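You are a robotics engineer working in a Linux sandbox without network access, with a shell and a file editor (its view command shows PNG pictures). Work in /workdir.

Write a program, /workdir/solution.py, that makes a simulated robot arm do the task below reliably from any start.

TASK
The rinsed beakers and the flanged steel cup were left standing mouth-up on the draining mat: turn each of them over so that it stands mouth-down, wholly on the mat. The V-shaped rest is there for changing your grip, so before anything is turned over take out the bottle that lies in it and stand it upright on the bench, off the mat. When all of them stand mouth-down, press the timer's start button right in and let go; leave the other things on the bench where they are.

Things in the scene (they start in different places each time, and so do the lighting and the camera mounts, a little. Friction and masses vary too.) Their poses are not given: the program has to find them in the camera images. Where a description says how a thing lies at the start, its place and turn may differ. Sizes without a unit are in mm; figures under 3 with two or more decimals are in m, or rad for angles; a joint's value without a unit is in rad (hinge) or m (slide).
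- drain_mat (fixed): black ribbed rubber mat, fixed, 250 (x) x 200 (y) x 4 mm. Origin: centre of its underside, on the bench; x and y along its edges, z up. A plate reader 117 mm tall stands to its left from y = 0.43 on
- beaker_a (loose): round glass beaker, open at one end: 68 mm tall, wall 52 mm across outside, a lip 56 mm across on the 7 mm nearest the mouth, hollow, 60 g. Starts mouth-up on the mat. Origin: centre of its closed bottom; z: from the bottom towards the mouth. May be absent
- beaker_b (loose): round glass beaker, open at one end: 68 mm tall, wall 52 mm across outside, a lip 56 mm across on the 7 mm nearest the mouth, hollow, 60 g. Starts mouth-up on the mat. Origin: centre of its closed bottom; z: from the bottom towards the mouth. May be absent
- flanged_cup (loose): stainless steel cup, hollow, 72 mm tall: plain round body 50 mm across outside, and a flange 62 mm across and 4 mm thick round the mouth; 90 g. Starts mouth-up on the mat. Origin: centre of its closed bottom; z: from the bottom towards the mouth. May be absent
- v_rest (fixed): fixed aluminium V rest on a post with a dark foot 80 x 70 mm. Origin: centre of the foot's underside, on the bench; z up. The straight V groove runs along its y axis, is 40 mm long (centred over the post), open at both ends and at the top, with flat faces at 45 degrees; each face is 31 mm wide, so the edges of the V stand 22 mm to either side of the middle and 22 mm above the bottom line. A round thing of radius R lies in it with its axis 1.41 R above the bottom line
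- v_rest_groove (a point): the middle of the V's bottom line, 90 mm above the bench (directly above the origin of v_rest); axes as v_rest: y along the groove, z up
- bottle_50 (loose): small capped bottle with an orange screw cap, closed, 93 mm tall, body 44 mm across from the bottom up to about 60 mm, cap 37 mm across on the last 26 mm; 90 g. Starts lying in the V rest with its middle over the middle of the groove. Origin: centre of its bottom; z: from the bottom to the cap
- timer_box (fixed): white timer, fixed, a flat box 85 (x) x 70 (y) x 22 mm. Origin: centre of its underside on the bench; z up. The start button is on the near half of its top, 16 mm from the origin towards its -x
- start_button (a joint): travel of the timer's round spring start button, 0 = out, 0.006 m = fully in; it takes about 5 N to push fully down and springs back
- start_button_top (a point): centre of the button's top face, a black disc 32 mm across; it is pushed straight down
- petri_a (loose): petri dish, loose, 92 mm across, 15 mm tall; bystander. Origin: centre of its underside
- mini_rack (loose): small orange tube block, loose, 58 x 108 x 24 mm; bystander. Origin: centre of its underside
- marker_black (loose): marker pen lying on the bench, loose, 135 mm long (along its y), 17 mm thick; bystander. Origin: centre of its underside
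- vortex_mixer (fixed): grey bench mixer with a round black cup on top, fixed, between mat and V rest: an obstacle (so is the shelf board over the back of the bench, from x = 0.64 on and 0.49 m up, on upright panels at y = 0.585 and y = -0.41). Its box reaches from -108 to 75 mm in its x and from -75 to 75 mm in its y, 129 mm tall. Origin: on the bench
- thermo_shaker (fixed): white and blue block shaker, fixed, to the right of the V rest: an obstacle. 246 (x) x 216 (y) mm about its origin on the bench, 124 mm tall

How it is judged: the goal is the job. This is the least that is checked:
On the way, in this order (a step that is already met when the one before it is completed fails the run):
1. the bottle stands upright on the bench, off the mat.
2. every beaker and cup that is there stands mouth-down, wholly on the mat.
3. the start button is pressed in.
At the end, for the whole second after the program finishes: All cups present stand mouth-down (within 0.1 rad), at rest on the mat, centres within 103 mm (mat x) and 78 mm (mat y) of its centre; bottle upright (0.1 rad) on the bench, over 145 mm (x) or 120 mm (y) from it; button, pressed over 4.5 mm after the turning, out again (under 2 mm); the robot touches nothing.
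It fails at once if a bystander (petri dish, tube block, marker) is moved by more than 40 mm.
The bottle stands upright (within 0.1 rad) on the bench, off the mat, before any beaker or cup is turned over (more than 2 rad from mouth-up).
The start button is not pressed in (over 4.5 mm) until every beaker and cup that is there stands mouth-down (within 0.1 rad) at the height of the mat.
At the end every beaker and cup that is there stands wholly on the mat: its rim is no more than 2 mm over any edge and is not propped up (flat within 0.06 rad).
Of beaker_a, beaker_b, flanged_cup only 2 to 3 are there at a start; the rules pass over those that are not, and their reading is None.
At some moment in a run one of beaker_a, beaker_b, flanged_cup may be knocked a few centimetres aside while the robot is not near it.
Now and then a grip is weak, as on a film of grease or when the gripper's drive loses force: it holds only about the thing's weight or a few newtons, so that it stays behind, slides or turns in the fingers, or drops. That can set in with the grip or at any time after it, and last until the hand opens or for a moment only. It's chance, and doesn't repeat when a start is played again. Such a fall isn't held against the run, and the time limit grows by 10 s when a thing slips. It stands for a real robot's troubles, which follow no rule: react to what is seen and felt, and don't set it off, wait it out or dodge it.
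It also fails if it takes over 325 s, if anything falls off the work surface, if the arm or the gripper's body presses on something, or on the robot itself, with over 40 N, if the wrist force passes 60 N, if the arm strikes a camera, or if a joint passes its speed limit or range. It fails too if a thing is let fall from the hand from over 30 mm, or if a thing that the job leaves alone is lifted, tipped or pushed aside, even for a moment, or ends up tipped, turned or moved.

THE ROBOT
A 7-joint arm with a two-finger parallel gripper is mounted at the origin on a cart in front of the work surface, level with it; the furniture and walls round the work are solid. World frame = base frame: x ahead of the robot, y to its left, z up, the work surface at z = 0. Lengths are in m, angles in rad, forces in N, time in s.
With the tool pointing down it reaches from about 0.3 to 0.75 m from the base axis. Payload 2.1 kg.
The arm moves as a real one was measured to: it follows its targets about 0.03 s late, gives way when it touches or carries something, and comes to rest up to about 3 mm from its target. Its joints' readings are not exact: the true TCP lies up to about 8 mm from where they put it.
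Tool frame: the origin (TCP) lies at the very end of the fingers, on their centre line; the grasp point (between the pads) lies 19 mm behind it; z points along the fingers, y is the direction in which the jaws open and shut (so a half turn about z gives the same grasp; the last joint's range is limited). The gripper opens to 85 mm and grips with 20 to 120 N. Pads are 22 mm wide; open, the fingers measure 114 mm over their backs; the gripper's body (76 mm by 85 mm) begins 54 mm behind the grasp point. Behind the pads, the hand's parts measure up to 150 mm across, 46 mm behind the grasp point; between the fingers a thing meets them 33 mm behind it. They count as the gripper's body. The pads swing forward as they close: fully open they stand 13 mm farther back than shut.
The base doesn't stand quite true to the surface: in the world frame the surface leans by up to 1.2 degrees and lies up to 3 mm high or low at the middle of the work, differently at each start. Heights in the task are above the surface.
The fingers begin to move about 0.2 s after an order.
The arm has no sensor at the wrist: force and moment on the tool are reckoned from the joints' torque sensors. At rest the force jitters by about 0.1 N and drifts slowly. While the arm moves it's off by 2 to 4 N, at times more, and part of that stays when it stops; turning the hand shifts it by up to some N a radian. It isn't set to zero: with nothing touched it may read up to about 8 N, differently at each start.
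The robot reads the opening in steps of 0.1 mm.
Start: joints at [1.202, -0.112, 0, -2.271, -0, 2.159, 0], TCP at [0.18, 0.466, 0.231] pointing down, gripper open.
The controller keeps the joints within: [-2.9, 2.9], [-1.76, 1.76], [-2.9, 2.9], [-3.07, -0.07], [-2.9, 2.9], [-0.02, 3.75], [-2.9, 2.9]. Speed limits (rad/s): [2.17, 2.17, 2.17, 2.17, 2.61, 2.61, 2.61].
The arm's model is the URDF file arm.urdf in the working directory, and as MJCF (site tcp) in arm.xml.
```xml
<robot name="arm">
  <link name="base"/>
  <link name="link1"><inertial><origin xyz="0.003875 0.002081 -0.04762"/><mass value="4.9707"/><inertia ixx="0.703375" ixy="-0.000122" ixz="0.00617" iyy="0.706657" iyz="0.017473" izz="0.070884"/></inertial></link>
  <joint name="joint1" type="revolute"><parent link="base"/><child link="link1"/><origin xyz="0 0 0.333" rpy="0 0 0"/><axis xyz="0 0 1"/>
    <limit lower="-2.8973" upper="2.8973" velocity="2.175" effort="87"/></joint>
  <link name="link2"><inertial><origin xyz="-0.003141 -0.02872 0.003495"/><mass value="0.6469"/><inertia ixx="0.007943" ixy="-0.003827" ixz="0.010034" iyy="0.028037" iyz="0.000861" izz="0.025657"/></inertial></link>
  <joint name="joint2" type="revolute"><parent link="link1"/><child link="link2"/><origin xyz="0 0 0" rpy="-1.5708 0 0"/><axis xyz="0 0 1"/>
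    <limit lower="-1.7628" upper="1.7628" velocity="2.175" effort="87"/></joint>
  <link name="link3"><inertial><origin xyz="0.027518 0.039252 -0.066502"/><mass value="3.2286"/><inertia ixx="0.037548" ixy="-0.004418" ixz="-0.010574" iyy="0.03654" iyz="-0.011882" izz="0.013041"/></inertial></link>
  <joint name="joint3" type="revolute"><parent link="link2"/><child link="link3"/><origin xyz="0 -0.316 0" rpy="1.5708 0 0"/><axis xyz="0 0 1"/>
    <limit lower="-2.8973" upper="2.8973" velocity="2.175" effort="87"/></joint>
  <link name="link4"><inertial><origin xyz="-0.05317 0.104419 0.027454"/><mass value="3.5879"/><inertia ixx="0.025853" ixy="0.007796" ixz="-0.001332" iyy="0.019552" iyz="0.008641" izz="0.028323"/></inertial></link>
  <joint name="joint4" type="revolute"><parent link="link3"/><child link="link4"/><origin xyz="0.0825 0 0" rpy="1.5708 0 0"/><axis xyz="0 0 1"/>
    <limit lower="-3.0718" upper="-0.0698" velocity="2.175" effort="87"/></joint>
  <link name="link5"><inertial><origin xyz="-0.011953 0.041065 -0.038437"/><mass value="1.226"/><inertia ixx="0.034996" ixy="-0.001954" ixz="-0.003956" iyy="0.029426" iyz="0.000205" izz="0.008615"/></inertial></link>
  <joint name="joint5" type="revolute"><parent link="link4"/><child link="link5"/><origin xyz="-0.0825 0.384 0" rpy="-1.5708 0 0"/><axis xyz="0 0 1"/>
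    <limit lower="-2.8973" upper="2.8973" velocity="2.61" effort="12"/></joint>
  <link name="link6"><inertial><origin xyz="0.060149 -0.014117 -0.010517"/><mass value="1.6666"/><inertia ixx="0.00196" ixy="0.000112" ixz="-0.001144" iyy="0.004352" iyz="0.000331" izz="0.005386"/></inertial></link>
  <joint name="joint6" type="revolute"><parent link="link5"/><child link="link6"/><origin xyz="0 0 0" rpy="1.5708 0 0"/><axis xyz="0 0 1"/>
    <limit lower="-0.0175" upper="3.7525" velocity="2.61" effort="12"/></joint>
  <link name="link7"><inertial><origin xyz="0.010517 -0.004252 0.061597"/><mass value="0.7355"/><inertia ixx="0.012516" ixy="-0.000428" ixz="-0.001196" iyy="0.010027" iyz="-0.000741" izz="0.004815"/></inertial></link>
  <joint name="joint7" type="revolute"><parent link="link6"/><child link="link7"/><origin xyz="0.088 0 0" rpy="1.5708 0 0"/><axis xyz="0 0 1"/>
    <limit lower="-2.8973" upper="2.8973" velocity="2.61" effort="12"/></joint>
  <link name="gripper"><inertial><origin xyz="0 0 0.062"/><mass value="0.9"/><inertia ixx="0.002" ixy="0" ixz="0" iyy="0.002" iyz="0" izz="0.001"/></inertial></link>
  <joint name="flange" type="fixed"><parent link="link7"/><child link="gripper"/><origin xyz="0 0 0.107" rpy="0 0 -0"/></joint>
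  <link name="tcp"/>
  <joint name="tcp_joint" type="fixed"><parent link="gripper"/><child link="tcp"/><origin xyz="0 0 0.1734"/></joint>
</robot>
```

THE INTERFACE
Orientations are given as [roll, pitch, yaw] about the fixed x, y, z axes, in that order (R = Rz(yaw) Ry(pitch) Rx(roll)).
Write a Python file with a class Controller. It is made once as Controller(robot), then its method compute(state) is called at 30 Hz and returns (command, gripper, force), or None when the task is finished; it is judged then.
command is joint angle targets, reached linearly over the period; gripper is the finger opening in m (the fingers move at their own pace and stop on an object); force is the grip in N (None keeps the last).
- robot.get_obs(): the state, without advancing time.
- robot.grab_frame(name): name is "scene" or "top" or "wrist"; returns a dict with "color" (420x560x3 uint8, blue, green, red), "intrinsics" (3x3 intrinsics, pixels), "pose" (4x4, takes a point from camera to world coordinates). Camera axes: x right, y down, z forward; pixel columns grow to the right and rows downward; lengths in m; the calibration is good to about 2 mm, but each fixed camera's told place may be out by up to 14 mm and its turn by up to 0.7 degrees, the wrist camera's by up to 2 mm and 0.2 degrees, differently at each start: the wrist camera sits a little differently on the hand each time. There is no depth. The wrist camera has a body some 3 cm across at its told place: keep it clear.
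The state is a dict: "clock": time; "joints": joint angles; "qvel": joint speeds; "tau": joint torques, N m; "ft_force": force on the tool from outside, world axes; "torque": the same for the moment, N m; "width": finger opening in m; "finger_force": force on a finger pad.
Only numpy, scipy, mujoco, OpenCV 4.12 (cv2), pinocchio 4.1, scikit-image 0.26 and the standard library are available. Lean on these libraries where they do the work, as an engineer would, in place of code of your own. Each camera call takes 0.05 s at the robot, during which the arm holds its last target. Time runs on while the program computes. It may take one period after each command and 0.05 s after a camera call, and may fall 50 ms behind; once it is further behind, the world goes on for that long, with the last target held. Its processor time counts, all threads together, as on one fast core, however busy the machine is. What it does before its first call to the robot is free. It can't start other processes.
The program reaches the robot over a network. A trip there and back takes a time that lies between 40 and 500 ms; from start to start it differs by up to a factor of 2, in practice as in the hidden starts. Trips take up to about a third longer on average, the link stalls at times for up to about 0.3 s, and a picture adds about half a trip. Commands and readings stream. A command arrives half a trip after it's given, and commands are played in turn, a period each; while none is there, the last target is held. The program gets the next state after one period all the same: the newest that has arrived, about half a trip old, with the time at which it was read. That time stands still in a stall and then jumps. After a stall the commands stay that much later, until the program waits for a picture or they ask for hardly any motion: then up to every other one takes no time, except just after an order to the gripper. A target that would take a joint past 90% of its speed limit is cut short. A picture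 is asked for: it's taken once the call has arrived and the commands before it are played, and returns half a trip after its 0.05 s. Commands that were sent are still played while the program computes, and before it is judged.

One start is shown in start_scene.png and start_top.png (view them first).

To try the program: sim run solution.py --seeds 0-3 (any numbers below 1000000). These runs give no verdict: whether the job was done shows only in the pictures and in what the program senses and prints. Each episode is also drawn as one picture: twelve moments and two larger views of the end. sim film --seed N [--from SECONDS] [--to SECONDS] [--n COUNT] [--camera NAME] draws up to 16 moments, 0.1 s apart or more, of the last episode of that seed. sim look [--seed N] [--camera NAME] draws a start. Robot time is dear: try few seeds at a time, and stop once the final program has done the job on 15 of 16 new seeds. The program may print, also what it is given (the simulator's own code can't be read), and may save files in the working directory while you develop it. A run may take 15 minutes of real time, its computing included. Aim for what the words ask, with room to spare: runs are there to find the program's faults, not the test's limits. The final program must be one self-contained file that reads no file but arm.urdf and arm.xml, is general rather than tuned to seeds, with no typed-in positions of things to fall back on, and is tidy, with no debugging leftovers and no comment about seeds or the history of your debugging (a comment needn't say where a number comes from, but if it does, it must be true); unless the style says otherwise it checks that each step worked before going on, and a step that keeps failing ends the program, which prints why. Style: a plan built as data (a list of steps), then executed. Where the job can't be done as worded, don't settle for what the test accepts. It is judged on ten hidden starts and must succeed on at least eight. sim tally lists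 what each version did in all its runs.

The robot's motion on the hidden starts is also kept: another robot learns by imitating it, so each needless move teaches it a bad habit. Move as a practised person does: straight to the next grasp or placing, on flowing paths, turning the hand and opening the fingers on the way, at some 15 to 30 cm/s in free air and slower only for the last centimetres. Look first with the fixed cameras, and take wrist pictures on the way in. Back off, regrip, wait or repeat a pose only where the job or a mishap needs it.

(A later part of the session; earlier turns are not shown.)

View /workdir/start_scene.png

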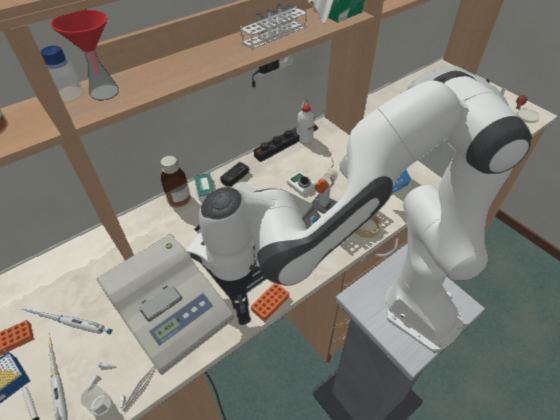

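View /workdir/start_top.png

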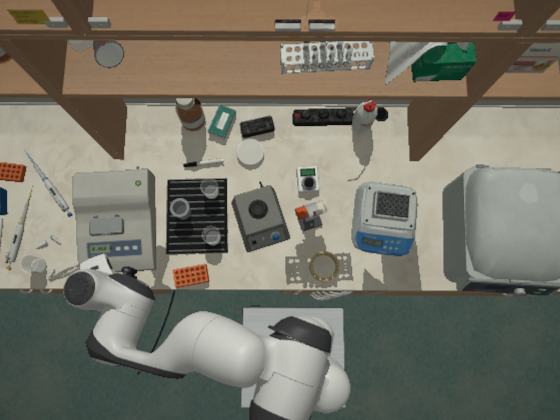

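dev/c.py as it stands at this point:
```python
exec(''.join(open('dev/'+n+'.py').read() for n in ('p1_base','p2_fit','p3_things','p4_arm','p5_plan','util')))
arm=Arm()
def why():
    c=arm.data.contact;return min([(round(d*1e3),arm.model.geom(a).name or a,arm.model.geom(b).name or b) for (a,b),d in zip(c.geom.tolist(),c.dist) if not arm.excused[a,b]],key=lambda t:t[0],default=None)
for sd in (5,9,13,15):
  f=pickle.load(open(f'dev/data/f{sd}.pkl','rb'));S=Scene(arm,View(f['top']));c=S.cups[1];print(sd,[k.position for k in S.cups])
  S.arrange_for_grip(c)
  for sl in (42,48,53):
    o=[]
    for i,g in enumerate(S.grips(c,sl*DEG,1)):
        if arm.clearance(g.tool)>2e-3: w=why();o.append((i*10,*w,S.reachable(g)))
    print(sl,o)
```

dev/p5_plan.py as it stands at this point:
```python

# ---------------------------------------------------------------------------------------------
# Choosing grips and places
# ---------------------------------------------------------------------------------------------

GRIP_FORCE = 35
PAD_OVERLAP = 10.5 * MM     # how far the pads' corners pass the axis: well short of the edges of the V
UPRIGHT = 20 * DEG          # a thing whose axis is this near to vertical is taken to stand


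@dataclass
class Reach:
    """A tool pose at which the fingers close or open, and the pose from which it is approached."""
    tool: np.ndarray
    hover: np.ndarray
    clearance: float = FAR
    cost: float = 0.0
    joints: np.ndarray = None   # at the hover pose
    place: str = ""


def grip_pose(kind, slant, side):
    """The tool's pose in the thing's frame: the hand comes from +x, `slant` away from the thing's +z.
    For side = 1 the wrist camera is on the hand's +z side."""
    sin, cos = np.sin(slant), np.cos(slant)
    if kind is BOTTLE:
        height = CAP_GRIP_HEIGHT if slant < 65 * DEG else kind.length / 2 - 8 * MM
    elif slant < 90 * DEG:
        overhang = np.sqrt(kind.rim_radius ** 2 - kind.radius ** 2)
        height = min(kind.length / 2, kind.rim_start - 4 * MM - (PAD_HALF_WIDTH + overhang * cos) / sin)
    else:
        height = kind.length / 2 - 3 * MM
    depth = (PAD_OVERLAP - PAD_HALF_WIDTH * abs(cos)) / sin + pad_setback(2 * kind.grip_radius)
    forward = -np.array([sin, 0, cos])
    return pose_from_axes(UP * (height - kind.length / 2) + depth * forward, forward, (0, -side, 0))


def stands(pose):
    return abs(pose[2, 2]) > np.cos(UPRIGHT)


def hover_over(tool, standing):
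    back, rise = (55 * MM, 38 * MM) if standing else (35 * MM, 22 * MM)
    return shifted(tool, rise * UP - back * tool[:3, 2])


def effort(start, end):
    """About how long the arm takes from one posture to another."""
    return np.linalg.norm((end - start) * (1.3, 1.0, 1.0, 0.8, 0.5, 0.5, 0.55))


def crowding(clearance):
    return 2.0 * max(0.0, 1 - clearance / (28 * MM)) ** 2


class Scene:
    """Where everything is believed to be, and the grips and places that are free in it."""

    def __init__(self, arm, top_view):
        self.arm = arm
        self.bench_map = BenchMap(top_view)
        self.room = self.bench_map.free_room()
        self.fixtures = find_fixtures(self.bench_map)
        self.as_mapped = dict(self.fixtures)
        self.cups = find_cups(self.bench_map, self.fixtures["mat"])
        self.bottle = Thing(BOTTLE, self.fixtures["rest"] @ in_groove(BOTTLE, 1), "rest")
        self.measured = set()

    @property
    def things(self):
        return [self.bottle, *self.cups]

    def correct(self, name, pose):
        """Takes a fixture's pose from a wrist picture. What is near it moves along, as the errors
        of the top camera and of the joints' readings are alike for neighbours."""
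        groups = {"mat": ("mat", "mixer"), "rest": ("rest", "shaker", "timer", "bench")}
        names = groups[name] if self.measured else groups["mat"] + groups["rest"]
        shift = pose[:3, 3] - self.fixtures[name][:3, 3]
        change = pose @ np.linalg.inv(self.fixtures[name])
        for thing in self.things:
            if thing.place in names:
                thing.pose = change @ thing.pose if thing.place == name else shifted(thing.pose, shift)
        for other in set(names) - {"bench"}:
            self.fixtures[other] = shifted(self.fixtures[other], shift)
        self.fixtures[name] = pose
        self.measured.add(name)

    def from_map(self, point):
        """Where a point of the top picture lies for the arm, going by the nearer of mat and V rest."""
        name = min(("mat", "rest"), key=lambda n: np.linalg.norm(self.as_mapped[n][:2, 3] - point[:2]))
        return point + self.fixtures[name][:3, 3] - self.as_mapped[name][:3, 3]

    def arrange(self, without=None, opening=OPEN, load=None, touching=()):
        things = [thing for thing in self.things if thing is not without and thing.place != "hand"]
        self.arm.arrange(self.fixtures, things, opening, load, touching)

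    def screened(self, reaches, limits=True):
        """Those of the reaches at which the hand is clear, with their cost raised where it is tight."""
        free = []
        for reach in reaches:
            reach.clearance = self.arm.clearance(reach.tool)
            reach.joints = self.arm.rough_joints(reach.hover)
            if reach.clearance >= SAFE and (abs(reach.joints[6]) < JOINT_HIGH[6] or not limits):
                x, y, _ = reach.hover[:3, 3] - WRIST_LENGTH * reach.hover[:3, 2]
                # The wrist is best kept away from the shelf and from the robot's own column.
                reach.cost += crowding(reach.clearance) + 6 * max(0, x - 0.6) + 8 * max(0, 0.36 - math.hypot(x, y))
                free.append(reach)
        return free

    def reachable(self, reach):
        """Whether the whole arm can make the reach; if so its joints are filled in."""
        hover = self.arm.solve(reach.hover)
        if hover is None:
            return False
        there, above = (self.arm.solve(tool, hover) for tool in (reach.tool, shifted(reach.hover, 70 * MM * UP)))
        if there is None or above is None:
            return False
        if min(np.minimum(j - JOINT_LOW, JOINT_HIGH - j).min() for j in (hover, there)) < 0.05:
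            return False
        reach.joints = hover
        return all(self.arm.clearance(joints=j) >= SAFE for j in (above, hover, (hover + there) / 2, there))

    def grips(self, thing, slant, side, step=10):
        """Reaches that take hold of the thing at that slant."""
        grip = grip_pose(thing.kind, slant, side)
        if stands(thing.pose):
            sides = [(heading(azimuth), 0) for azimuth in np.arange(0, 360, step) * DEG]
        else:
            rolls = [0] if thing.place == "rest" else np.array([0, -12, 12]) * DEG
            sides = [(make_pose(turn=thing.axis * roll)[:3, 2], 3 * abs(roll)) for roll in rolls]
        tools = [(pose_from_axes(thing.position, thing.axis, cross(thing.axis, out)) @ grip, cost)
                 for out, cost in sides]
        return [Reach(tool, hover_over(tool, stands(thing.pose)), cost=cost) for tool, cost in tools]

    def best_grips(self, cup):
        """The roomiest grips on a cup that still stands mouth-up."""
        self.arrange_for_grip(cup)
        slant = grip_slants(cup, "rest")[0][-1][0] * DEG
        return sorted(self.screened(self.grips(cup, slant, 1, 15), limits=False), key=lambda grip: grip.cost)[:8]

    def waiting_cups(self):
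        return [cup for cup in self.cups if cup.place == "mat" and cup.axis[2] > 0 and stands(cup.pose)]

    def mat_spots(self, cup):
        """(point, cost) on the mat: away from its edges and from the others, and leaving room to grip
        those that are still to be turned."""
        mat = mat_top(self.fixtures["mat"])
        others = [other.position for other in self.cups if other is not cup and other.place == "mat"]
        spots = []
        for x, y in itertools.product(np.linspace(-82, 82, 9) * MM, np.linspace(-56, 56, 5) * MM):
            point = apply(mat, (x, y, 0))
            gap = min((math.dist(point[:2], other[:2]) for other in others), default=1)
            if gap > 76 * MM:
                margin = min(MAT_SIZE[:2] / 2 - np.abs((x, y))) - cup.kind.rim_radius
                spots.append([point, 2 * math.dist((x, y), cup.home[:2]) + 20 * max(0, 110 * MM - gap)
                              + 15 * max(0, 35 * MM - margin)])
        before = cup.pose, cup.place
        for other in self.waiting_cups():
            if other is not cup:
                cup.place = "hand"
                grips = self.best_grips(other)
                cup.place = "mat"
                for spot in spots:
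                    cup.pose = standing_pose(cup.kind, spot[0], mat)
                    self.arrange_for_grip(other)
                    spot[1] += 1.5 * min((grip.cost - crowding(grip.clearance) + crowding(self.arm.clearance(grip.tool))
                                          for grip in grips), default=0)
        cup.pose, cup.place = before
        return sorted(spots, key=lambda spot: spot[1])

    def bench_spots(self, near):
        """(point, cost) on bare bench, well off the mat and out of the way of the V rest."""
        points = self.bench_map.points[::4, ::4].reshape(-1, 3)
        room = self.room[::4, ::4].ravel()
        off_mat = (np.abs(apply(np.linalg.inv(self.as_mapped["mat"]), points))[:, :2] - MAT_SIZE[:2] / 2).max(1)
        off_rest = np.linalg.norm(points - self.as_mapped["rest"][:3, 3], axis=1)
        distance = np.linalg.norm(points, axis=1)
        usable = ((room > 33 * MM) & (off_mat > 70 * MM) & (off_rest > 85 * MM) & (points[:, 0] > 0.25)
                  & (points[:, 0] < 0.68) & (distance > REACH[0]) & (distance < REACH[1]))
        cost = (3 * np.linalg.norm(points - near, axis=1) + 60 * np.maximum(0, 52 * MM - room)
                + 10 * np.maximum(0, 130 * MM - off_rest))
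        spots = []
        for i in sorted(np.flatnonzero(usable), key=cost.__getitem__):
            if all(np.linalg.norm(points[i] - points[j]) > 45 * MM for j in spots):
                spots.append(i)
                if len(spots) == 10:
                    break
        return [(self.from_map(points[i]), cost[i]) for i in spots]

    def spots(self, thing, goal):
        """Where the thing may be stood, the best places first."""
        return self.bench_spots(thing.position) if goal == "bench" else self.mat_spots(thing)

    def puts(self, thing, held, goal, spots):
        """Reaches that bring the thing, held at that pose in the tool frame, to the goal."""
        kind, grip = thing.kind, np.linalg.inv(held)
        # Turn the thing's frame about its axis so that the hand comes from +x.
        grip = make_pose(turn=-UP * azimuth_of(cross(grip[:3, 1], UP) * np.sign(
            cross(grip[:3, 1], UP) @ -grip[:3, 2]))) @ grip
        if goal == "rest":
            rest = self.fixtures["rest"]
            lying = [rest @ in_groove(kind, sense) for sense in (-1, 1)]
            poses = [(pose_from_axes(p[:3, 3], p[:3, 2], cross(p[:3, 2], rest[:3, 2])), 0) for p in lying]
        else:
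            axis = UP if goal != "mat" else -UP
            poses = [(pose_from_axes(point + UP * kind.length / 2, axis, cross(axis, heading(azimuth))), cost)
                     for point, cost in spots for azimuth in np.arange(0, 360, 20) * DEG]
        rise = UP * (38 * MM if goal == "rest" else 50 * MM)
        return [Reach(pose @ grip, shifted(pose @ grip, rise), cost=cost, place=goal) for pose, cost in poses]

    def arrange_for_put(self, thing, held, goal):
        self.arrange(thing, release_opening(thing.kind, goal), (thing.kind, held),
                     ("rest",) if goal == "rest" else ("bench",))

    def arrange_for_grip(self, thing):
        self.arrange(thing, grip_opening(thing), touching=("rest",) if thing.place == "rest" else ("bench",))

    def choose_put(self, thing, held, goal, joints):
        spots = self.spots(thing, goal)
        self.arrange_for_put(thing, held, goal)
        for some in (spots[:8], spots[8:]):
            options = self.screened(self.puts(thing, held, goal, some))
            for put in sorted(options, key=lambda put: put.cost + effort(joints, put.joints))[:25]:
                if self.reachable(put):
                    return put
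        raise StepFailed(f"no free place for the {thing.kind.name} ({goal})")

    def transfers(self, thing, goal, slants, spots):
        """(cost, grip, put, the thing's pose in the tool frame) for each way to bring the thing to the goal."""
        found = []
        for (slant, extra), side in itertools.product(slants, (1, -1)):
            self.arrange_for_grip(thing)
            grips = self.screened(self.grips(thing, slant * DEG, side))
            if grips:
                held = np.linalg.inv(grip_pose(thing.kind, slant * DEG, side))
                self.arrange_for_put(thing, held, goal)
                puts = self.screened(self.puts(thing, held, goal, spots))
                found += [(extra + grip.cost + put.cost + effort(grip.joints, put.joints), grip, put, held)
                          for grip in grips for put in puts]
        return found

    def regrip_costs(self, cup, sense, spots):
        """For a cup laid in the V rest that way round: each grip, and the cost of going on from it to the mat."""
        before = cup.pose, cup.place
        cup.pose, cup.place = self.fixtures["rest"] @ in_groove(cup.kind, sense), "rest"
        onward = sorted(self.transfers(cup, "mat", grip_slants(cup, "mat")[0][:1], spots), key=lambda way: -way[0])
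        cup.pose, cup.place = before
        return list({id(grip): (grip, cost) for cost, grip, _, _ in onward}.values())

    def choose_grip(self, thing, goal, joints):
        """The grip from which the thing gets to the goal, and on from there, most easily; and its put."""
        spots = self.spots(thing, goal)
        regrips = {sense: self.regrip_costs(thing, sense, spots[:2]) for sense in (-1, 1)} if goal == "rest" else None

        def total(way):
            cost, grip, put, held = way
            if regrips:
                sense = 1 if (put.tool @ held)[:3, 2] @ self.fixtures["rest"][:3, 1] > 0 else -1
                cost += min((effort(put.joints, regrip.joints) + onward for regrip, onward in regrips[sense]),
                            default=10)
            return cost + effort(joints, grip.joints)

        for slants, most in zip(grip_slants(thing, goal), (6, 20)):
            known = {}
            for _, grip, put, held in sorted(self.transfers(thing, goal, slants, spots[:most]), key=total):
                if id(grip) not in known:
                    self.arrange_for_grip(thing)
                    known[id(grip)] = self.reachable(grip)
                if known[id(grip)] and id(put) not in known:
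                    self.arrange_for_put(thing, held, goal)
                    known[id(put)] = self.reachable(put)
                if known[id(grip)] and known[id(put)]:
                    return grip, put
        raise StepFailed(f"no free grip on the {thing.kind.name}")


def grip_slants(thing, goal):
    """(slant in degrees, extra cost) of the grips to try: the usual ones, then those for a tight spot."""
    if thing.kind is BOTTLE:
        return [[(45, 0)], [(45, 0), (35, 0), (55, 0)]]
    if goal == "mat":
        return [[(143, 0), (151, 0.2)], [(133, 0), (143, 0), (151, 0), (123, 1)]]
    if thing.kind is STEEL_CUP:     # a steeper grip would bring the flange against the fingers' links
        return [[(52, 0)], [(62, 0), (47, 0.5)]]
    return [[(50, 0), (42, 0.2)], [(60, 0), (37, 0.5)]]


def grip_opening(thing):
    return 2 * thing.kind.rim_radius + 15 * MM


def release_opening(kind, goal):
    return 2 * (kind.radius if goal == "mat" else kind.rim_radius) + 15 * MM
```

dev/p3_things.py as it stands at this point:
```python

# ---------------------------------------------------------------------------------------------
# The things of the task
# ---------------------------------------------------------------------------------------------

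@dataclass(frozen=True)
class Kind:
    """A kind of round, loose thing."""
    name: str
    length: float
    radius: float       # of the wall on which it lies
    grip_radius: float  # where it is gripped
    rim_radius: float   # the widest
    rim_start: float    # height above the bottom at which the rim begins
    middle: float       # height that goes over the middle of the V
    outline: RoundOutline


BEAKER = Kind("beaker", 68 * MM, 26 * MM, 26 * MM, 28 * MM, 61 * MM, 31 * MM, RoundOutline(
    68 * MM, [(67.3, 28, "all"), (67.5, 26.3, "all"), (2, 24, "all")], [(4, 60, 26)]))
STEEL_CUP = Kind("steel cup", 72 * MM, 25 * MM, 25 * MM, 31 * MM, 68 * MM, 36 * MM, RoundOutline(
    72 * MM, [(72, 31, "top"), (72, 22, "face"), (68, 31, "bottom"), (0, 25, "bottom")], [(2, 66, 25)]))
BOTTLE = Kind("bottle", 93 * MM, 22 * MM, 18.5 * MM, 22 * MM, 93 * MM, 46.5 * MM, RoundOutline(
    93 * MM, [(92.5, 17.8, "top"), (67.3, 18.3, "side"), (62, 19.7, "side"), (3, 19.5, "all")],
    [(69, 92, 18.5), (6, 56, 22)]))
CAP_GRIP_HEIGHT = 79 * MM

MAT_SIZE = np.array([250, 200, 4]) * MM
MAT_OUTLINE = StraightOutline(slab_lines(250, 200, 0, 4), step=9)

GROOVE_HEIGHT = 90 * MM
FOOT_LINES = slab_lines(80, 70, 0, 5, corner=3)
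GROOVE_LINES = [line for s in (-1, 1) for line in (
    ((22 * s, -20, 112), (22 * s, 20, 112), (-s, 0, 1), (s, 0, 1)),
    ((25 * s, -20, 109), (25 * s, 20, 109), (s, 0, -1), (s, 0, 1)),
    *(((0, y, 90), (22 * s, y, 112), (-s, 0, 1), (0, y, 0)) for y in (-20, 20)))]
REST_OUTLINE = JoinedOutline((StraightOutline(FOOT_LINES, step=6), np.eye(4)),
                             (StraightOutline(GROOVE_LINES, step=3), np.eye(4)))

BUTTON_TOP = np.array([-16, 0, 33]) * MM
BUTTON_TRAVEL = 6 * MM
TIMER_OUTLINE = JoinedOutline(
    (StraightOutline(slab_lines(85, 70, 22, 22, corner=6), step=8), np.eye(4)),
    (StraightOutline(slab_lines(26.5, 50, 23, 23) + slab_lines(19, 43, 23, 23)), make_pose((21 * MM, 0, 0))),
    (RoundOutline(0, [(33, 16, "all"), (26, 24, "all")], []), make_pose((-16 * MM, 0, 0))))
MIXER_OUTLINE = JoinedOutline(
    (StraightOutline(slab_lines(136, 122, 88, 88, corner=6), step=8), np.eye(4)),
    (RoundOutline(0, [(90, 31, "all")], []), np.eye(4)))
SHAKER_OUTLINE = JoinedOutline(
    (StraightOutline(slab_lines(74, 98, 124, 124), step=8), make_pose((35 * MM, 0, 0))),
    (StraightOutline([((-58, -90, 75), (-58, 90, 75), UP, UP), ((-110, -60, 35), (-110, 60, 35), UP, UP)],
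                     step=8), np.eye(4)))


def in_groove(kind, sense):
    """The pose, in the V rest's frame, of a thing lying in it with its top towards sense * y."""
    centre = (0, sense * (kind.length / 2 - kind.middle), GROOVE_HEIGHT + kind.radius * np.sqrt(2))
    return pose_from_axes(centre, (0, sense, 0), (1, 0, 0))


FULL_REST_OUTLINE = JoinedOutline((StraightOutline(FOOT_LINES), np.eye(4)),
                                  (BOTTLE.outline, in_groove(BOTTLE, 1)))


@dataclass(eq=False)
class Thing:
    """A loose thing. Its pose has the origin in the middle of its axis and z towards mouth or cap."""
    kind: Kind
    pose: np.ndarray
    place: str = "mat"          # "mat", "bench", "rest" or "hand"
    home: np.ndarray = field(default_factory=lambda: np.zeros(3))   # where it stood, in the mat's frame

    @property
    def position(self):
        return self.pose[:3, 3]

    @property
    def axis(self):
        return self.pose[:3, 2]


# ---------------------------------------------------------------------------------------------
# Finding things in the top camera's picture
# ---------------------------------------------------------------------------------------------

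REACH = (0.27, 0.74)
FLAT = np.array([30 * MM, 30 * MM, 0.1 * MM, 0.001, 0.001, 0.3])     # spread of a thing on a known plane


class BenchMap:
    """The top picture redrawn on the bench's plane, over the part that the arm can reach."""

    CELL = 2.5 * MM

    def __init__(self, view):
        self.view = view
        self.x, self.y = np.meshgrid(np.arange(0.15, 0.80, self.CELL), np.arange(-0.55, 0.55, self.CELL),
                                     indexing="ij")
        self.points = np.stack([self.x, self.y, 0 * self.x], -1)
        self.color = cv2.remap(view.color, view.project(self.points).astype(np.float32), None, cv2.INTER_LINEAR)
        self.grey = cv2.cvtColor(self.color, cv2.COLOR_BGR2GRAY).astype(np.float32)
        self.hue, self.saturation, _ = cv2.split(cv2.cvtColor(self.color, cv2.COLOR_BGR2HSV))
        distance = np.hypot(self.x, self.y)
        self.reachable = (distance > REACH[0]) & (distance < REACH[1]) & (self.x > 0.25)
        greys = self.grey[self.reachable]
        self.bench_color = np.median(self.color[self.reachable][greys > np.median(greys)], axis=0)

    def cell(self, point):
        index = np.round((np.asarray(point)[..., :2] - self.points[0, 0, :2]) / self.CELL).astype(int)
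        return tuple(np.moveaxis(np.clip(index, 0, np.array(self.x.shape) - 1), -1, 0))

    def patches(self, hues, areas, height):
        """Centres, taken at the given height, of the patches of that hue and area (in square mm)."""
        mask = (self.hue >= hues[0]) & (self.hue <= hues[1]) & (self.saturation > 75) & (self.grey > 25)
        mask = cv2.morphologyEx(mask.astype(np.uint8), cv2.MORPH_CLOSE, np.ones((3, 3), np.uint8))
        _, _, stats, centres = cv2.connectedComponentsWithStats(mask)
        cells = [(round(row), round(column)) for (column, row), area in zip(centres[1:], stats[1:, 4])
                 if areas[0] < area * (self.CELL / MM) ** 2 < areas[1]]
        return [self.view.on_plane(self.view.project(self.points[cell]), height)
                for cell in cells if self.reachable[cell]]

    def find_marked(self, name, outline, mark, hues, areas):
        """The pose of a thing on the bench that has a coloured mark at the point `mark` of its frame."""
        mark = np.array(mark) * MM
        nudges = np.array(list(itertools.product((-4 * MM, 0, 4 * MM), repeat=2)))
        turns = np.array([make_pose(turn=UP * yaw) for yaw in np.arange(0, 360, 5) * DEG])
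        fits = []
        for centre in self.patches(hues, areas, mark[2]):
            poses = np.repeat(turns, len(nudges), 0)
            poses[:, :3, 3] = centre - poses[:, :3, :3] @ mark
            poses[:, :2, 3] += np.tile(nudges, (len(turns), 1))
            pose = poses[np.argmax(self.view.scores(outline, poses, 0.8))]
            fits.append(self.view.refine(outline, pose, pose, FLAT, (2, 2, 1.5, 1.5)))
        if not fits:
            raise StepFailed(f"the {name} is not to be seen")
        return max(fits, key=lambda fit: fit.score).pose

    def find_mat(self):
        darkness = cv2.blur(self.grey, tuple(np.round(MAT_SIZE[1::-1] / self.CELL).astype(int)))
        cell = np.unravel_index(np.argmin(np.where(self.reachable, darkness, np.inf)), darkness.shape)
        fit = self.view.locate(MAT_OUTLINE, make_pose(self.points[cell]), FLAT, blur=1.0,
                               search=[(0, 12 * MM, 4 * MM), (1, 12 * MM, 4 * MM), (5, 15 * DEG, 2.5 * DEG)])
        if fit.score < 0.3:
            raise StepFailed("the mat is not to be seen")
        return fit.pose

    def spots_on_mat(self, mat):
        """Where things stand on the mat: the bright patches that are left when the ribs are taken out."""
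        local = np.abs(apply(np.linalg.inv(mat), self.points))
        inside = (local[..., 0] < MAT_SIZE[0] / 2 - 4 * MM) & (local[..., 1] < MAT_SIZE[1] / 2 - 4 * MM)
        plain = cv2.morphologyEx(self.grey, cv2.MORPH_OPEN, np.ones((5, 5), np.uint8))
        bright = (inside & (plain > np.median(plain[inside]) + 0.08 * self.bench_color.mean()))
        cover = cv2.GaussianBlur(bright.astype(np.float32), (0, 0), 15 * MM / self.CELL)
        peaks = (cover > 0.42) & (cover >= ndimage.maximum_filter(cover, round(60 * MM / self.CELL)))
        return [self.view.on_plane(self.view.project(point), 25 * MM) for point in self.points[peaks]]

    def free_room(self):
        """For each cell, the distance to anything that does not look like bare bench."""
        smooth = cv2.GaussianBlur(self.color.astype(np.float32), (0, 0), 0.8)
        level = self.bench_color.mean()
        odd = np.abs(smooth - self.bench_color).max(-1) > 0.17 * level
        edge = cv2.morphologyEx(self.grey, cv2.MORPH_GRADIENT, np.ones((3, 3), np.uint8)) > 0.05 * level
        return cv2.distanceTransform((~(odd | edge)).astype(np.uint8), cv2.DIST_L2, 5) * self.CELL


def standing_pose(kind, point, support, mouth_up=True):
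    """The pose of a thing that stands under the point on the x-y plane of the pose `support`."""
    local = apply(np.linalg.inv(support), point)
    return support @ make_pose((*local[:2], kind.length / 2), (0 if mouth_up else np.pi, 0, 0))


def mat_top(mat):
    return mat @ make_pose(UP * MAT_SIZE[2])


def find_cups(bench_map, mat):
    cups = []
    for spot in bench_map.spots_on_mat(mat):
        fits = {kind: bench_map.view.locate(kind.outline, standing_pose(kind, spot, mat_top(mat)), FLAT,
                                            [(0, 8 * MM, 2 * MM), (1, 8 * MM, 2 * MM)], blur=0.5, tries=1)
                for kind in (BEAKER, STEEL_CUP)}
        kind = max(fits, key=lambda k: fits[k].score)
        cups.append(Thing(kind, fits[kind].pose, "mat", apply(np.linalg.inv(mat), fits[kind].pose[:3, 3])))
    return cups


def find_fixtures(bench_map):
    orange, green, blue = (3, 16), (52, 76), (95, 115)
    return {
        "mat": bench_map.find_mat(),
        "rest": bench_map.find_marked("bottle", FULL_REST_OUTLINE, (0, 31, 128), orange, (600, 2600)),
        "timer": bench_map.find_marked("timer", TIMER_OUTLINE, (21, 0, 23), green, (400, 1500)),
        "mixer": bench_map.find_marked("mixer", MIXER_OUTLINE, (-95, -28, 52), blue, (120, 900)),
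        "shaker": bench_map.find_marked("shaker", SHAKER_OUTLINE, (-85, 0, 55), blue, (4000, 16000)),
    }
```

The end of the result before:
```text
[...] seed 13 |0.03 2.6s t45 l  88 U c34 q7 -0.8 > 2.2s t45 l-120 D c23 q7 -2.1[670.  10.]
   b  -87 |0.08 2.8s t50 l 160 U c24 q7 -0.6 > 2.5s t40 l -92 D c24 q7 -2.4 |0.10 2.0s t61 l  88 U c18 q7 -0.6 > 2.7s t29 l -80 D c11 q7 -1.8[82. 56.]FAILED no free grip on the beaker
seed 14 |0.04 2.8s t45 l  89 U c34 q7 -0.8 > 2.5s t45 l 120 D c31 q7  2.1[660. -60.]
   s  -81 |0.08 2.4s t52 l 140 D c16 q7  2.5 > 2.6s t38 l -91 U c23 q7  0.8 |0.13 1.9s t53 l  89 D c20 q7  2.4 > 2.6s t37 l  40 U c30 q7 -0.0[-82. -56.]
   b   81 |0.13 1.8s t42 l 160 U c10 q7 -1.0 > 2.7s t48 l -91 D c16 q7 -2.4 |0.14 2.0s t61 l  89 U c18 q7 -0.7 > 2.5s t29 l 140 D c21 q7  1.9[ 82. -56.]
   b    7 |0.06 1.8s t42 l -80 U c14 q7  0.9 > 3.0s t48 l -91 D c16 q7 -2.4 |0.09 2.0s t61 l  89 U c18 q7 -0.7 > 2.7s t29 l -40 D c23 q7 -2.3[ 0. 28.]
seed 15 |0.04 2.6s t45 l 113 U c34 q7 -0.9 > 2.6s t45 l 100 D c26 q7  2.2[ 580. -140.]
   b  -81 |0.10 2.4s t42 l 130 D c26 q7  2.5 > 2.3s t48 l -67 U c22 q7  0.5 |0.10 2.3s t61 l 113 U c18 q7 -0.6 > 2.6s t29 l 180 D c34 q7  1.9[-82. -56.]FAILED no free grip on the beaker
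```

```bash
cd /workdir; cat > dev/c.py <<'E'
exec(''.join(open('dev/'+n+'.py').read() for n in ('p1_base','p2_fit','p3_things','p4_arm','p5_plan','util')))
np.set_printoptions(precision=2)
arm=Arm()
def why():
    c=arm.data.contact;return min([(round(d*1e3),arm.model.geom(a).name or a,arm.model.geom(b).name or b) for (a,b),d in zip(c.geom.tolist(),c.dist) if not arm.excused[a,b]],key=lambda t:t[0],default=None)
def full(g):
    h=arm.solve(g.hover)
    if h is None: return 'noik',arm.rough_joints(g.hover)
    o=[]
    for T in (g.tool,g.hover,shifted(g.hover,.07*UP)):
        j=arm.solve(T,h)
        if j is None: o.append('noik')
        else: arm.clearance(joints=j);o.append(why())
    return o,h
f=pickle.load(open(f'dev/data/f11.pkl','rb'));S=Scene(arm,View(f['top']));c=S.cups[2]
S.arrange_for_grip(c)
for side in (1,-1):
  for i,g in enumerate(S.grips(c,52*DEG,side)):
    if arm.clearance(g.tool)>5e-3: print(side,i*10,why(),*full(g))
f=pickle.load(open(f'dev/data/f0.pkl','rb'));S=Scene(arm,View(f['top']));c=S.cups[0];c.place='rest';S.bottle.place='hand'
for sense in (1,-1):
  c.pose=S.fixtures['rest']@in_groove(c.kind,sense);S.arrange_for_grip(c)
  for sl in (123,133,143):
    for side in (1,-1):
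      g=S.grips(c,sl*DEG,side)[0];print(sense,sl,side,*full(g))
E
python3 dev/c.py
```

```text
1 0 (19, 12, 'under shelf') noik [ 0.33  0.83  0.   -1.25  0.27  1.22  0.3 ]
1 10 (21, 12, 'under shelf') noik [ 0.38  0.85  0.   -1.22  0.18  1.18  0.2 ]
1 20 (24, 12, 'low things') noik [ 0.43  0.86  0.   -1.2   0.07  1.15  0.08]
1 30 (24, 12, 'low things') noik [ 0.49  0.87  0.   -1.19 -0.03  1.15 -0.04]
1 40 (24, 12, 'low things') noik [ 0.54  0.86  0.   -1.21 -0.13  1.17 -0.15]
1 50 (21, 'knuckles', 'thing 2') noik [ 0.59  0.84  0.   -1.23 -0.23  1.2  -0.26]
1 60 (11, 'knuckles', 'thing 2') noik [ 0.65  0.82  0.   -1.28 -0.33  1.25 -0.36]
1 320 (9, 'knuckles', 'mixer') [(-21, 6, 'under shelf'), (4, 6, 'under shelf'), (-12, 5, 'shelf')] [ 0.13  0.83  0.   -1.35  0.62  1.48  0.65]
1 330 (15, 'tips', 'mixer') [(-40, 6, 'under shelf'), (-7, 6, 'under shelf'), (-11, 5, 'shelf')] [ 0.16  0.97  0.   -1.1   0.54  1.32  0.62]
1 340 (19, 'tips', 'mixer') [(-51, 6, 'under shelf'), (-12, 7, 'under shelf'), (-11, 5, 'shelf')] [ 0.2   1.17  0.01 -0.72  0.47  1.11  0.59]
1 350 (21, 12, 'under shelf') noik [ 0.28  0.8   0.   -1.3   0.37  1.27  0.4 ]
-1 0 (16, 13, 'low things') noik [ 0.33  0.83  0.   -1.25  0.27  1.22 -2.84]
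-1 10 (16, 13, 'low things') noik [ 0.38  0.85  0.   -1.22  0.18  1.18 -2.95]
-1 20 (16, 13, 'low things') noik [ 0.43  0.86  0.   -1.2   0.07  1.15 -3.06]
-1 30 (16, 13, 'low things') noik [ 0.49  0.87  0.   -1.19 -0.03  1.15  3.11]
-1 40 (16, 13, 'low things') noik [ 0.54  0.86  0.   -1.21 -0.13  1.17  2.99]
-1 50 (16, 13, 'low things') noik [ 0.59  0.84  0.   -1.23 -0.23  1.2   2.88]
-1 60 (11, 'knuckles', 'thing 2') noik [ 0.65  0.82  0.   -1.28 -0.33  1.25  2.78]
-1 320 (9, 'knuckles', 'mixer') [(-21, 6, 'under shelf'), (4, 6, 'under shelf'), (-12, 5, 'shelf')] [ 0.13  0.83  0.   -1.35  0.62  1.48 -2.49]
-1 330 (15, 'tips', 'mixer') [(-40, 6, 'under shelf'), (-7, 6, 'under shelf'), (-11, 5, 'shelf')] [ 0.16  0.97 -0.   -1.1   0.54  1.32 -2.53]
-1 340 (16, 13, 'low things') [(-51, 6, 'under shelf'), (-12, 12, 'under shelf'), (-11, 5, 'shelf')] [ 0.2   1.17  0.   -0.72  0.48  1.11 -2.55]
-1 350 (16, 13, 'low things') noik [ 0.28  0.8   0.   -1.3   0.37  1.27 -2.74]
1 123 1 [(25, 'fingers', 'rest'), (23, 5, 'shelf'), (3, 6, 'shelf')] [-0.43  0.4   0.01 -1.78  0.46  1.78  0.74]
1 123 -1 [(25, 'fingers', 'rest'), (23, 5, 'shelf'), (3, 6, 'shelf')] [-0.43  0.4   0.01 -1.78  0.46  1.78 -2.4 ]
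1 133 1 [(23, 'fingers', 'rest'), (11, 5, 'shelf'), (-5, 6, 'shelf')] [-0.48  0.52  0.   -1.64  0.55  1.61  0.69]
1 133 -1 [(23, 'fingers', 'rest'), (11, 5, 'shelf'), (-5, 6, 'shelf')] [-0.48  0.52  0.   -1.64  0.55  1.61 -2.46]
1 143 1 [(9, 6, 'right panel'), (-13, 6, 'right panel'), (-13, 6, 'right panel')] [-0.53  0.66 -0.   -1.49  0.63  1.44  0.66]
1 143 -1 [(8, 13, 'shaker'), (-13, 6, 'right panel'), (-13, 6, 'right panel')] [-0.53  0.66 -0.   -1.49  0.63  1.44 -2.48]
-1 123 1 [(25, 'fingers', 'rest'), None, None] [ 0.07  0.08 -0.04 -2.29 -0.81  2.31 -1.19]
-1 123 -1 [(25, 'fingers', 'rest'), None, None] [ 0.07  0.08 -0.04 -2.29 -0.81  2.31  1.95]
-1 133 1 [(23, 'fingers', 'rest'), None, None] [ 0.15  0.12 -0.04 -2.29 -1.    2.21 -0.98]
-1 133 -1 [(23, 'fingers', 'rest'), None, None] [ 0.15  0.12 -0.04 -2.29 -1.    2.21  2.16]
-1 143 1 [(20, 'fingers', 'rest'), None, None] [ 0.23  0.18 -0.04 -2.28 -1.14  2.08 -0.81]
-1 143 -1 [(20, 'fingers', 'rest'), None, None] [ 0.23  0.18 -0.04 -2.28 -1.14  2.08  2.33]
```

```bash
cd /workdir; python3 - <<'E'
s=open('dev/p5_plan.py').read()
a=s.index('    if kind is BOTTLE:\n        height');b=s.index('    forward = -np.array')
s=s[:a]+'''    # On the wall the pads reach just past the axis, so as to stay clear of the edges of the V.
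    depth = (PAD_OVERLAP - PAD_HALF_WIDTH * abs(cos)) / sin
    if kind is BOTTLE:
        height, radius = CAP_GRIP_HEIGHT, CAP_RADIUS
    elif slant > 90 * DEG:
        height, radius = kind.length / 2 - 6 * MM, kind.radius
    else:
        height, radius, depth = (kind.rim_start + kind.length) / 2, kind.rim_radius, RIM_DEPTH
    depth += pad_setback(2 * radius)
'''+s[b:]
s=s.replace("UPRIGHT =","RIM_DEPTH = 13 * MM         # how far the pads' ends pass a rim that they hold\nUPRIGHT =")
a=s.index('    if thing.kind is STEEL_CUP:');b=s.index('def grip_opening')
s=s[:a]+'''    return [[(36, 0), (44, 0)], [(28, 0), (52, 0), (20, 0.5)]]


'''+s[b:]
s=s.replace('''(reach.tool, shifted(reach.hover, 70 * MM * UP)))''','''
                        (reach.tool, shifted(reach.hover, max(0, CARRY_HEIGHT - reach.hover[2, 3]) * UP)))''').replace("for tool in \n","for tool in\n")
s=s.replace("UPRIGHT =","CARRY_HEIGHT = 170 * MM     # the hand must be able to rise to this on its way to or from any reach\nUPRIGHT =")
s=s.replace('grip_slants(cup, "rest")[0][-1][0]','grip_slants(cup, "rest")[0][0][0]')
s=s.replace('''        return list({id(grip): (grip, cost) for cost, grip, _, _ in onward}.values())''','''        self.arrange_for_grip(cup)
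        cup.pose, cup.place = before
        return [way for way in {id(grip): (grip, cost) for cost, grip, _, _ in onward}.values() if self.reachable(way[0])]''').replace('''key=lambda way: -way[0])
        cup.pose, cup.place = before
''','''key=lambda way: -way[0])
''').replace('''grip_slants(cup, "mat")[0][:1]''','''grip_slants(cup, "mat")[0]''')
s=s.replace("    back, rise = (55 * MM, 38 * MM) if standing","    back, rise = (50 * MM, 10 * MM) if standing")
open('dev/p5_plan.py','w').write(s)
s=open('dev/p3_things.py').read()
s=s.replace("    grip_radius: float  # where it is gripped\n","").replace("26 * MM, 26 * MM,","26 * MM,").replace("25 * MM, 25 * MM,","25 * MM,").replace("22 * MM, 18.5 * MM,","22 * MM,").replace("CAP_GRIP_HEIGHT = 79 * MM","CAP_RADIUS = 18.5 * MM\nCAP_GRIP_HEIGHT = 79 * MM")
open('dev/p3_things.py','w').write(s)
E
OMP_NUM_THREADS=1 python3 dev/b.py
```

```text
seed 0 |0.04 2.9s t45 l 103 D c25 q7  2.2 > 2.5s t45 l  80 U c26 q7 -0.7[ 420. -140.]
   b  -76 |0.16 2.3s t44 l -40 U c19 q7  0.6 > 2.4s t46 l 103 D c25 q7  2.2 |0.31 1.9s t43 l -77 U c23 q7  0.7 > 2.5s t47 l 160 D c34 q7  2.4[-41. -28.]
   b   82 |0.08 1.0s t36 l 140 D c24 q7  2.1 > 2.6s t54 l 103 U c27 q7 -0.8FAILED no free way was found
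seed 1 |0.04 2.5s t45 l  90 U c34 q7 -0.7 > 2.6s t45 l 120 D c34 q7  2.6[260. 180.]
   b  -86 |0.08 1.0s t44 l 150 D c40 q7  2.4 > 2.4s t46 l -90 U c23 q7  0.6 |0.05 2.2s t61 l  90 U c19 q7 -0.6 > 2.4s t29 l-140 D c29 q7  0.0[-41. -28.]
   s   83 |0.04 1.6s t36 l-150 D c10 q7 -0.5 > 2.4s t54 l  90 U c24 q7 -0.6 |0.03 2.2s t53 l -90 U c21 q7  0.6 > 2.8s t37 l -60 D c30 q7 -2.2[61.  0.]
seed 2 |0.04 2.7s t45 l 105 U c34 q7 -0.9 > 2.0s t45 l -80 D c22 q7 -2.4[560. -10.]
   b    0 |0.10 2.1s t36 l -60 D c31 q7 -2.2 > 2.7s t54 l 105 U c27 q7 -0.7 |0.06 2.3s t53 l -75 U c13 q7  0.5 > 2.7s t37 l-120 D c32 q7 -2.2[-20.  28.]
   b   79 |0.07 2.3s t44 l 120 U c27 q7 -0.8 > 2.6s t46 l -75 D c14 q7 -2.6 |0.09 2.0s t53 l 105 U c21 q7 -0.7 > 2.6s t37 l -80 D c23 q7 -2.1[82.  0.]
seed 3 |0.04 2.5s t45 l  89 U c23 q7 -0.7 > 2.4s t45 l 100 D c30 q7  2.2[ 580. -170.]
   s  -89 |0.12 2.4s t36 l  90 D c29 q7  2.7 > 2.3s t54 l -91 U c24 q7  0.6 |0.10 2.2s t53 l  89 U c21 q7 -0.6 > 2.5s t37 l 160 D c40 q7  2.3[-61. -56.]
   b   -1 |0.12 1.1s t36 l-160 D c27 q7  2.1 > 3.0s t54 l -91 U c25 q7  0.6 |0.08 2.2s t61 l  89 U c19 q7 -0.6 > 2.5s t29 l-140 D c20 q7 -0.6[21. 28.]
   b   84 |0.10 2.4s t36 l 110 D c25 q7  2.3 > 2.8s t54 l -91 U c25 q7  0.6 |0.08 2.2s t61 l  89 U c19 q7 -0.6 > 2.4s t29 l 140 D c16 q7  1.9[ 82. -56.]
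seed 4 |0.04 2.7s t45 l  90 U c34 q7 -0.8 > 2.6s t45 l 100 D c29 q7  2.2[ 590. -130.]
   b  -80 |0.12 2.4s t36 l 130 D c35 q7  2.4 > 2.7s t54 l  90 U c27 q7 -0.7 |0.08 2.2s t53 l -90 U c17 q7  0.6 > 2.4s t37 l 140 D c31 q7  2.3[-62. -56.]
   b    1 |0.11 1.5s t36 l-150 D c16 q7  2.2 > 2.8s t54 l  90 U c27 q7 -0.7 |0.06 2.2s t53 l -90 U c17 q7  0.6 > 2.8s t37 l-100 D c20 q7 -2.0[-0. 56.]
   s   88 |0.08 1.1s t36 l-100 D c12 q7 -2.0 > 2.5s t54 l  90 U c25 q7 -0.7 |0.04 2.2s t53 l -90 U c15 q7  0.6 > 2.6s t37 l 160 D c23 q7  2.0[ 82. -28.]
seed 5 |0.05 2.8s t45 l 107 U c34 q7 -0.9 > 2.6s t45 l 120 D c22 q7  2.1[650. -80.]
   b  -88 |0.23 2.4s t44 l  20 U c25 q7  0.1 > 2.4s t46 l 107 D c20 q7  2.3 |0.57 1.9s t43 l -73 U c23 q7  0.6 > 2.4s t47 l 140 D c26 q7  2.5[-62. -56.]FAILED no free way was found
seed 6 |0.03 2.8s t45 l  66 U c34 q7 -0.7 > 1.9s t45 l-100 D c26 q7 -2.6[310.  -0.]
   s  -74 |0.09 1.7s t36 l -20 D c15 q7 -2.6 > 2.5s t54 l  66 U c25 q7 -0.6 |0.05 2.3s t53 l-114 U c11 q7  0.7 > 2.5s t37 l 120 D c27 q7  2.5[-82. -56.]
   b  -12 |0.07 1.7s t44 l -60 U c26 q7  0.8 > 2.9s t46 l-114 D c14 q7 -2.4 |0.07 2.0s t53 l  66 U c21 q7 -0.6 > 2.7s t37 l -20 D c23 q7 -2.6[ 0. 28.]
   b   85 |0.06 1.8s t44 l 100 U c30 q7 -0.7 > 2.9s t46 l-114 D c14 q7 -2.4 |0.08 2.0s t53 l  66 U c21 q7 -0.6 > 2.7s t37 l -80 D c22 q7 -2.1[82.  0.]
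seed 7 |0.03 3.0s t45 l  61 D c34 q7  2.5 > 1.9s t45 l -80 U c23 q7  0.5[390. -50.]
   s  -87 |0.07 1.9s t44 l -50 U c25 q7  0.6 > 2.5s t46 l  61 D c25 q7  2.5 |0.05 2.0s t53 l-119 U c17 q7  0.8 > 2.5s t37 l 140 D c40 q7  2.3[-82. -56.]
   b   -6 |0.08 1.8s t36 l -70 U c27 q7  1.0 > 2.7s t54 l  61 D c27 q7  2.5 |0.05 2.0s t53 l-119 U c20 q7  0.8 > 2.9s t37 l-100 D c24 q7 -2.0[ 0. 56.]
   b   88 |0.05 1.1s t36 l -90 D c15 q7 -2.1 > 2.5s t54 l  61 U c27 q7 -0.6 |0.04 2.3s t53 l-119 U c20 q7  0.8 > 2.5s t37 l 140 D c22 q7  2.1[ 62. -56.]
seed 8 |0.04 2.8s t45 l  71 U c34 q7 -0.7 > 2.5s t45 l 100 D c28 q7  2.2[ 600. -170.]
   s  -76 |0.11 2.5s t36 l -50 U c25 q7  0.7 > 2.4s t54 l  71 D c19 q7  2.5 |0.05 2.1s t53 l-109 U c11 q7  0.7 > 2.5s t37 l 140 D c34 q7  2.4[-82. -56.]
   b   -7 |0.08 1.5s t44 l-160 D c24 q7  2.5 > 3.1s t46 l-109 U c14 q7  0.7 |0.08 2.3s t53 l  71 U c21 q7 -0.7 > 2.6s t37 l -40 D c32 q7 -2.4[ 0. 28.]
seed 9 |0.04 2.6s t45 l 118 U c34 q7 -0.9 > 1.9s t45 l -80 D c19 q7 -2.6[300.  60.]
   b  -76 |0.12 1.6s t36 l -20 D c16 q7 -2.6 > 2.9s t54 l -62 U c27 q7  0.5 |0.11 2.4s t61 l 118 U c19 q7 -0.6 > 2.9s t29 l-140 D c25 q7 -1.9[-61. -28.]
   s  -13 |0.10 1.7s t36 l -90 D c25 q7 -2.0 > 2.8s t54 l -62 U c25 q7  0.5 |0.07 2.4s t61 l 118 U c19 q7 -0.6 > 2.7s t29 l-120 D c24 q7 -1.3[21. 56.]
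   b   73 |0.05 1.3s t36 l -90 D c11 q7 -2.0 > 2.5s t54 l 118 U c27 q7 -0.7 |0.04 2.4s t53 l -62 U c21 q7  0.5 > 2.3s t37 l 140 D c18 q7  2.1[ 62. -56.]
seed 10 |0.03 2.9s t45 l  81 U c34 q7 -0.8 > 2.6s t45 l 100 D c20 q7  2.1[ 640. -200.]
   b    6 |0.07 2.9s t36 l -60 U c29 q7  0.9 > 2.8s t54 l  81 D c26 q7  2.4 |0.04 2.0s t53 l -99 U c12 q7  0.7 > 2.9s t37 l-120 D c32 q7 -2.2[-20.  28.]
   b   80 |0.08 2.3s t44 l 110 U c34 q7 -0.8 > 2.9s t46 l -99 D c14 q7 -2.4 |0.11 2.0s t53 l  81 U c21 q7 -0.8 > 2.6s t37 l -60 D c18 q7 -2.2[82.  0.]
seed 11 |0.03 2.5s t45 l 102 U c34 q7 -0.8 > 2.7s t45 l  80 D c31 q7  2.4[ 530. -130.]
   b  -86 |0.07 2.4s t44 l -40 U c25 q7  0.6 > 2.8s t46 l -78 D c15 q7 -2.6 |0.06 2.0s t53 l 102 U c21 q7 -0.7 > 2.6s t37 l 160 D c40 q7  2.3[-61. -56.]
   b    8 |0.07 1.3s t44 l-160 D c23 q7  2.5 > 3.1s t46 l -78 U c27 q7  0.5 |0.05 2.2s t61 l 102 U c19 q7 -0.6 > 2.6s t29 l-160 D c28 q7  1.5[21. 28.]
   s   90 |0.07 1.5s t36 l 120 D c22 q7  2.2 > 2.8s t54 l 102 U c25 q7 -0.6 |0.05 2.3s t61 l -78 U c19 q7  0.5 > 2.7s t29 l 100 D c21 q7  2.3[ 82. -56.]
seed 12 |0.03 2.5s t45 l 110 U c34 q7 -0.8 > 2.4s t45 l 140 D c38 q7  2.2[ 600. -100.]
   b  -86 |0.07 2.3s t36 l 170 D c40 q7  2.2 > 2.6s t54 l 110 U c27 q7 -0.7 |0.05 2.3s t53 l -70 U c21 q7  0.5 > 2.3s t37 l 140 D c31 q7  2.4[-82. -56.]
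   b  -12 |0.05 1.5s t36 l-150 D c16 q7  2.2 > 2.8s t54 l 110 U c27 q7 -0.7 |0.03 2.3s t53 l -70 U c21 q7  0.5 > 2.8s t37 l -60 D c40 q7 -2.2[41. 28.]
seed 13 |0.03 2.6s t45 l  88 U c34 q7 -0.8 > 2.2s t45 l-120 D c23 q7 -2.1[670.  10.]
   b  -87 |0.06 2.1s t36 l -20 D c18 q7 -2.6 > 2.3s t54 l  88 U c27 q7 -0.7 |0.06 2.2s t53 l -92 U c21 q7  0.7 > 2.3s t37 l 140 D c29 q7  2.3[-82. -56.]
   s  -11 |0.07 1.8s t44 l -60 U c26 q7  0.8 > 2.9s t46 l -92 D c12 q7 -2.4 |0.05 2.1s t61 l  88 U c19 q7 -0.6 > 2.5s t29 l-140 D c26 q7 -0.3[ 0. 28.]
   b   91 |0.06 1.0s t36 l-150 D c18 q7 -0.7 > 2.5s t54 l  88 U c27 q7 -0.7 |0.04 2.3s t61 l -92 U c19 q7  0.6 > 2.7s t29 l 120 D c21 q7  2.1[ 82. -56.]
seed 14 |0.04 2.8s t45 l  89 U c34 q7 -0.8 > 2.5s t45 l 120 D c31 q7  2.1[660. -60.]
   s  -81 |0.12 2.4s t36 l -40 U c22 q7  0.7 > 2.6s t54 l  89 D c19 q7  2.4 |0.07 2.0s t53 l -91 U c11 q7  0.7 > 2.6s t37 l 140 D c33 q7  2.3[-61. -56.]
   b    7 |0.11 1.8s t36 l -80 U c30 q7  1.1 > 2.8s t54 l  89 D c21 q7  2.4 |0.05 2.0s t53 l -91 U c12 q7  0.7 > 2.9s t37 l -80 D c14 q7 -2.1[-20.  56.]
   b   81 |0.08 1.1s t36 l -90 D c11 q7 -2.1 > 2.6s t54 l  89 U c27 q7 -0.7 |0.03 2.3s t53 l -91 U c12 q7  0.7 > 2.8s t37 l -60 D c25 q7 -2.2[62. -0.]
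seed 15 |0.04 2.6s t45 l 113 U c34 q7 -0.9 > 2.6s t45 l 100 D c26 q7  2.2[ 580. -140.]
   b  -81 |0.13 2.4s t44 l 130 D c31 q7  2.5 > 2.5s t46 l -67 U c21 q7  0.5 |0.12 2.3s t61 l 113 U c19 q7 -0.6 > 2.5s t29 l-140 D c34 q7  0.2[-61. -28.]
   s    3 |0.11 1.9s t36 l-110 D c28 q7 -1.9 > 2.9s t54 l 113 U c25 q7 -0.7 |0.07 2.3s t53 l -67 U c21 q7  0.5 > 2.7s t37 l-100 D c16 q7 -2.0[21. 56.]
   b   81 |0.09 1.0s t36 l -90 D c12 q7 -2.1 > 2.5s t54 l 113 U c27 q7 -0.7 |0.06 2.3s t61 l -67 U c19 q7  0.5 > 2.3s t29 l 120 D c25 q7  2.1[ 82. -56.]
```

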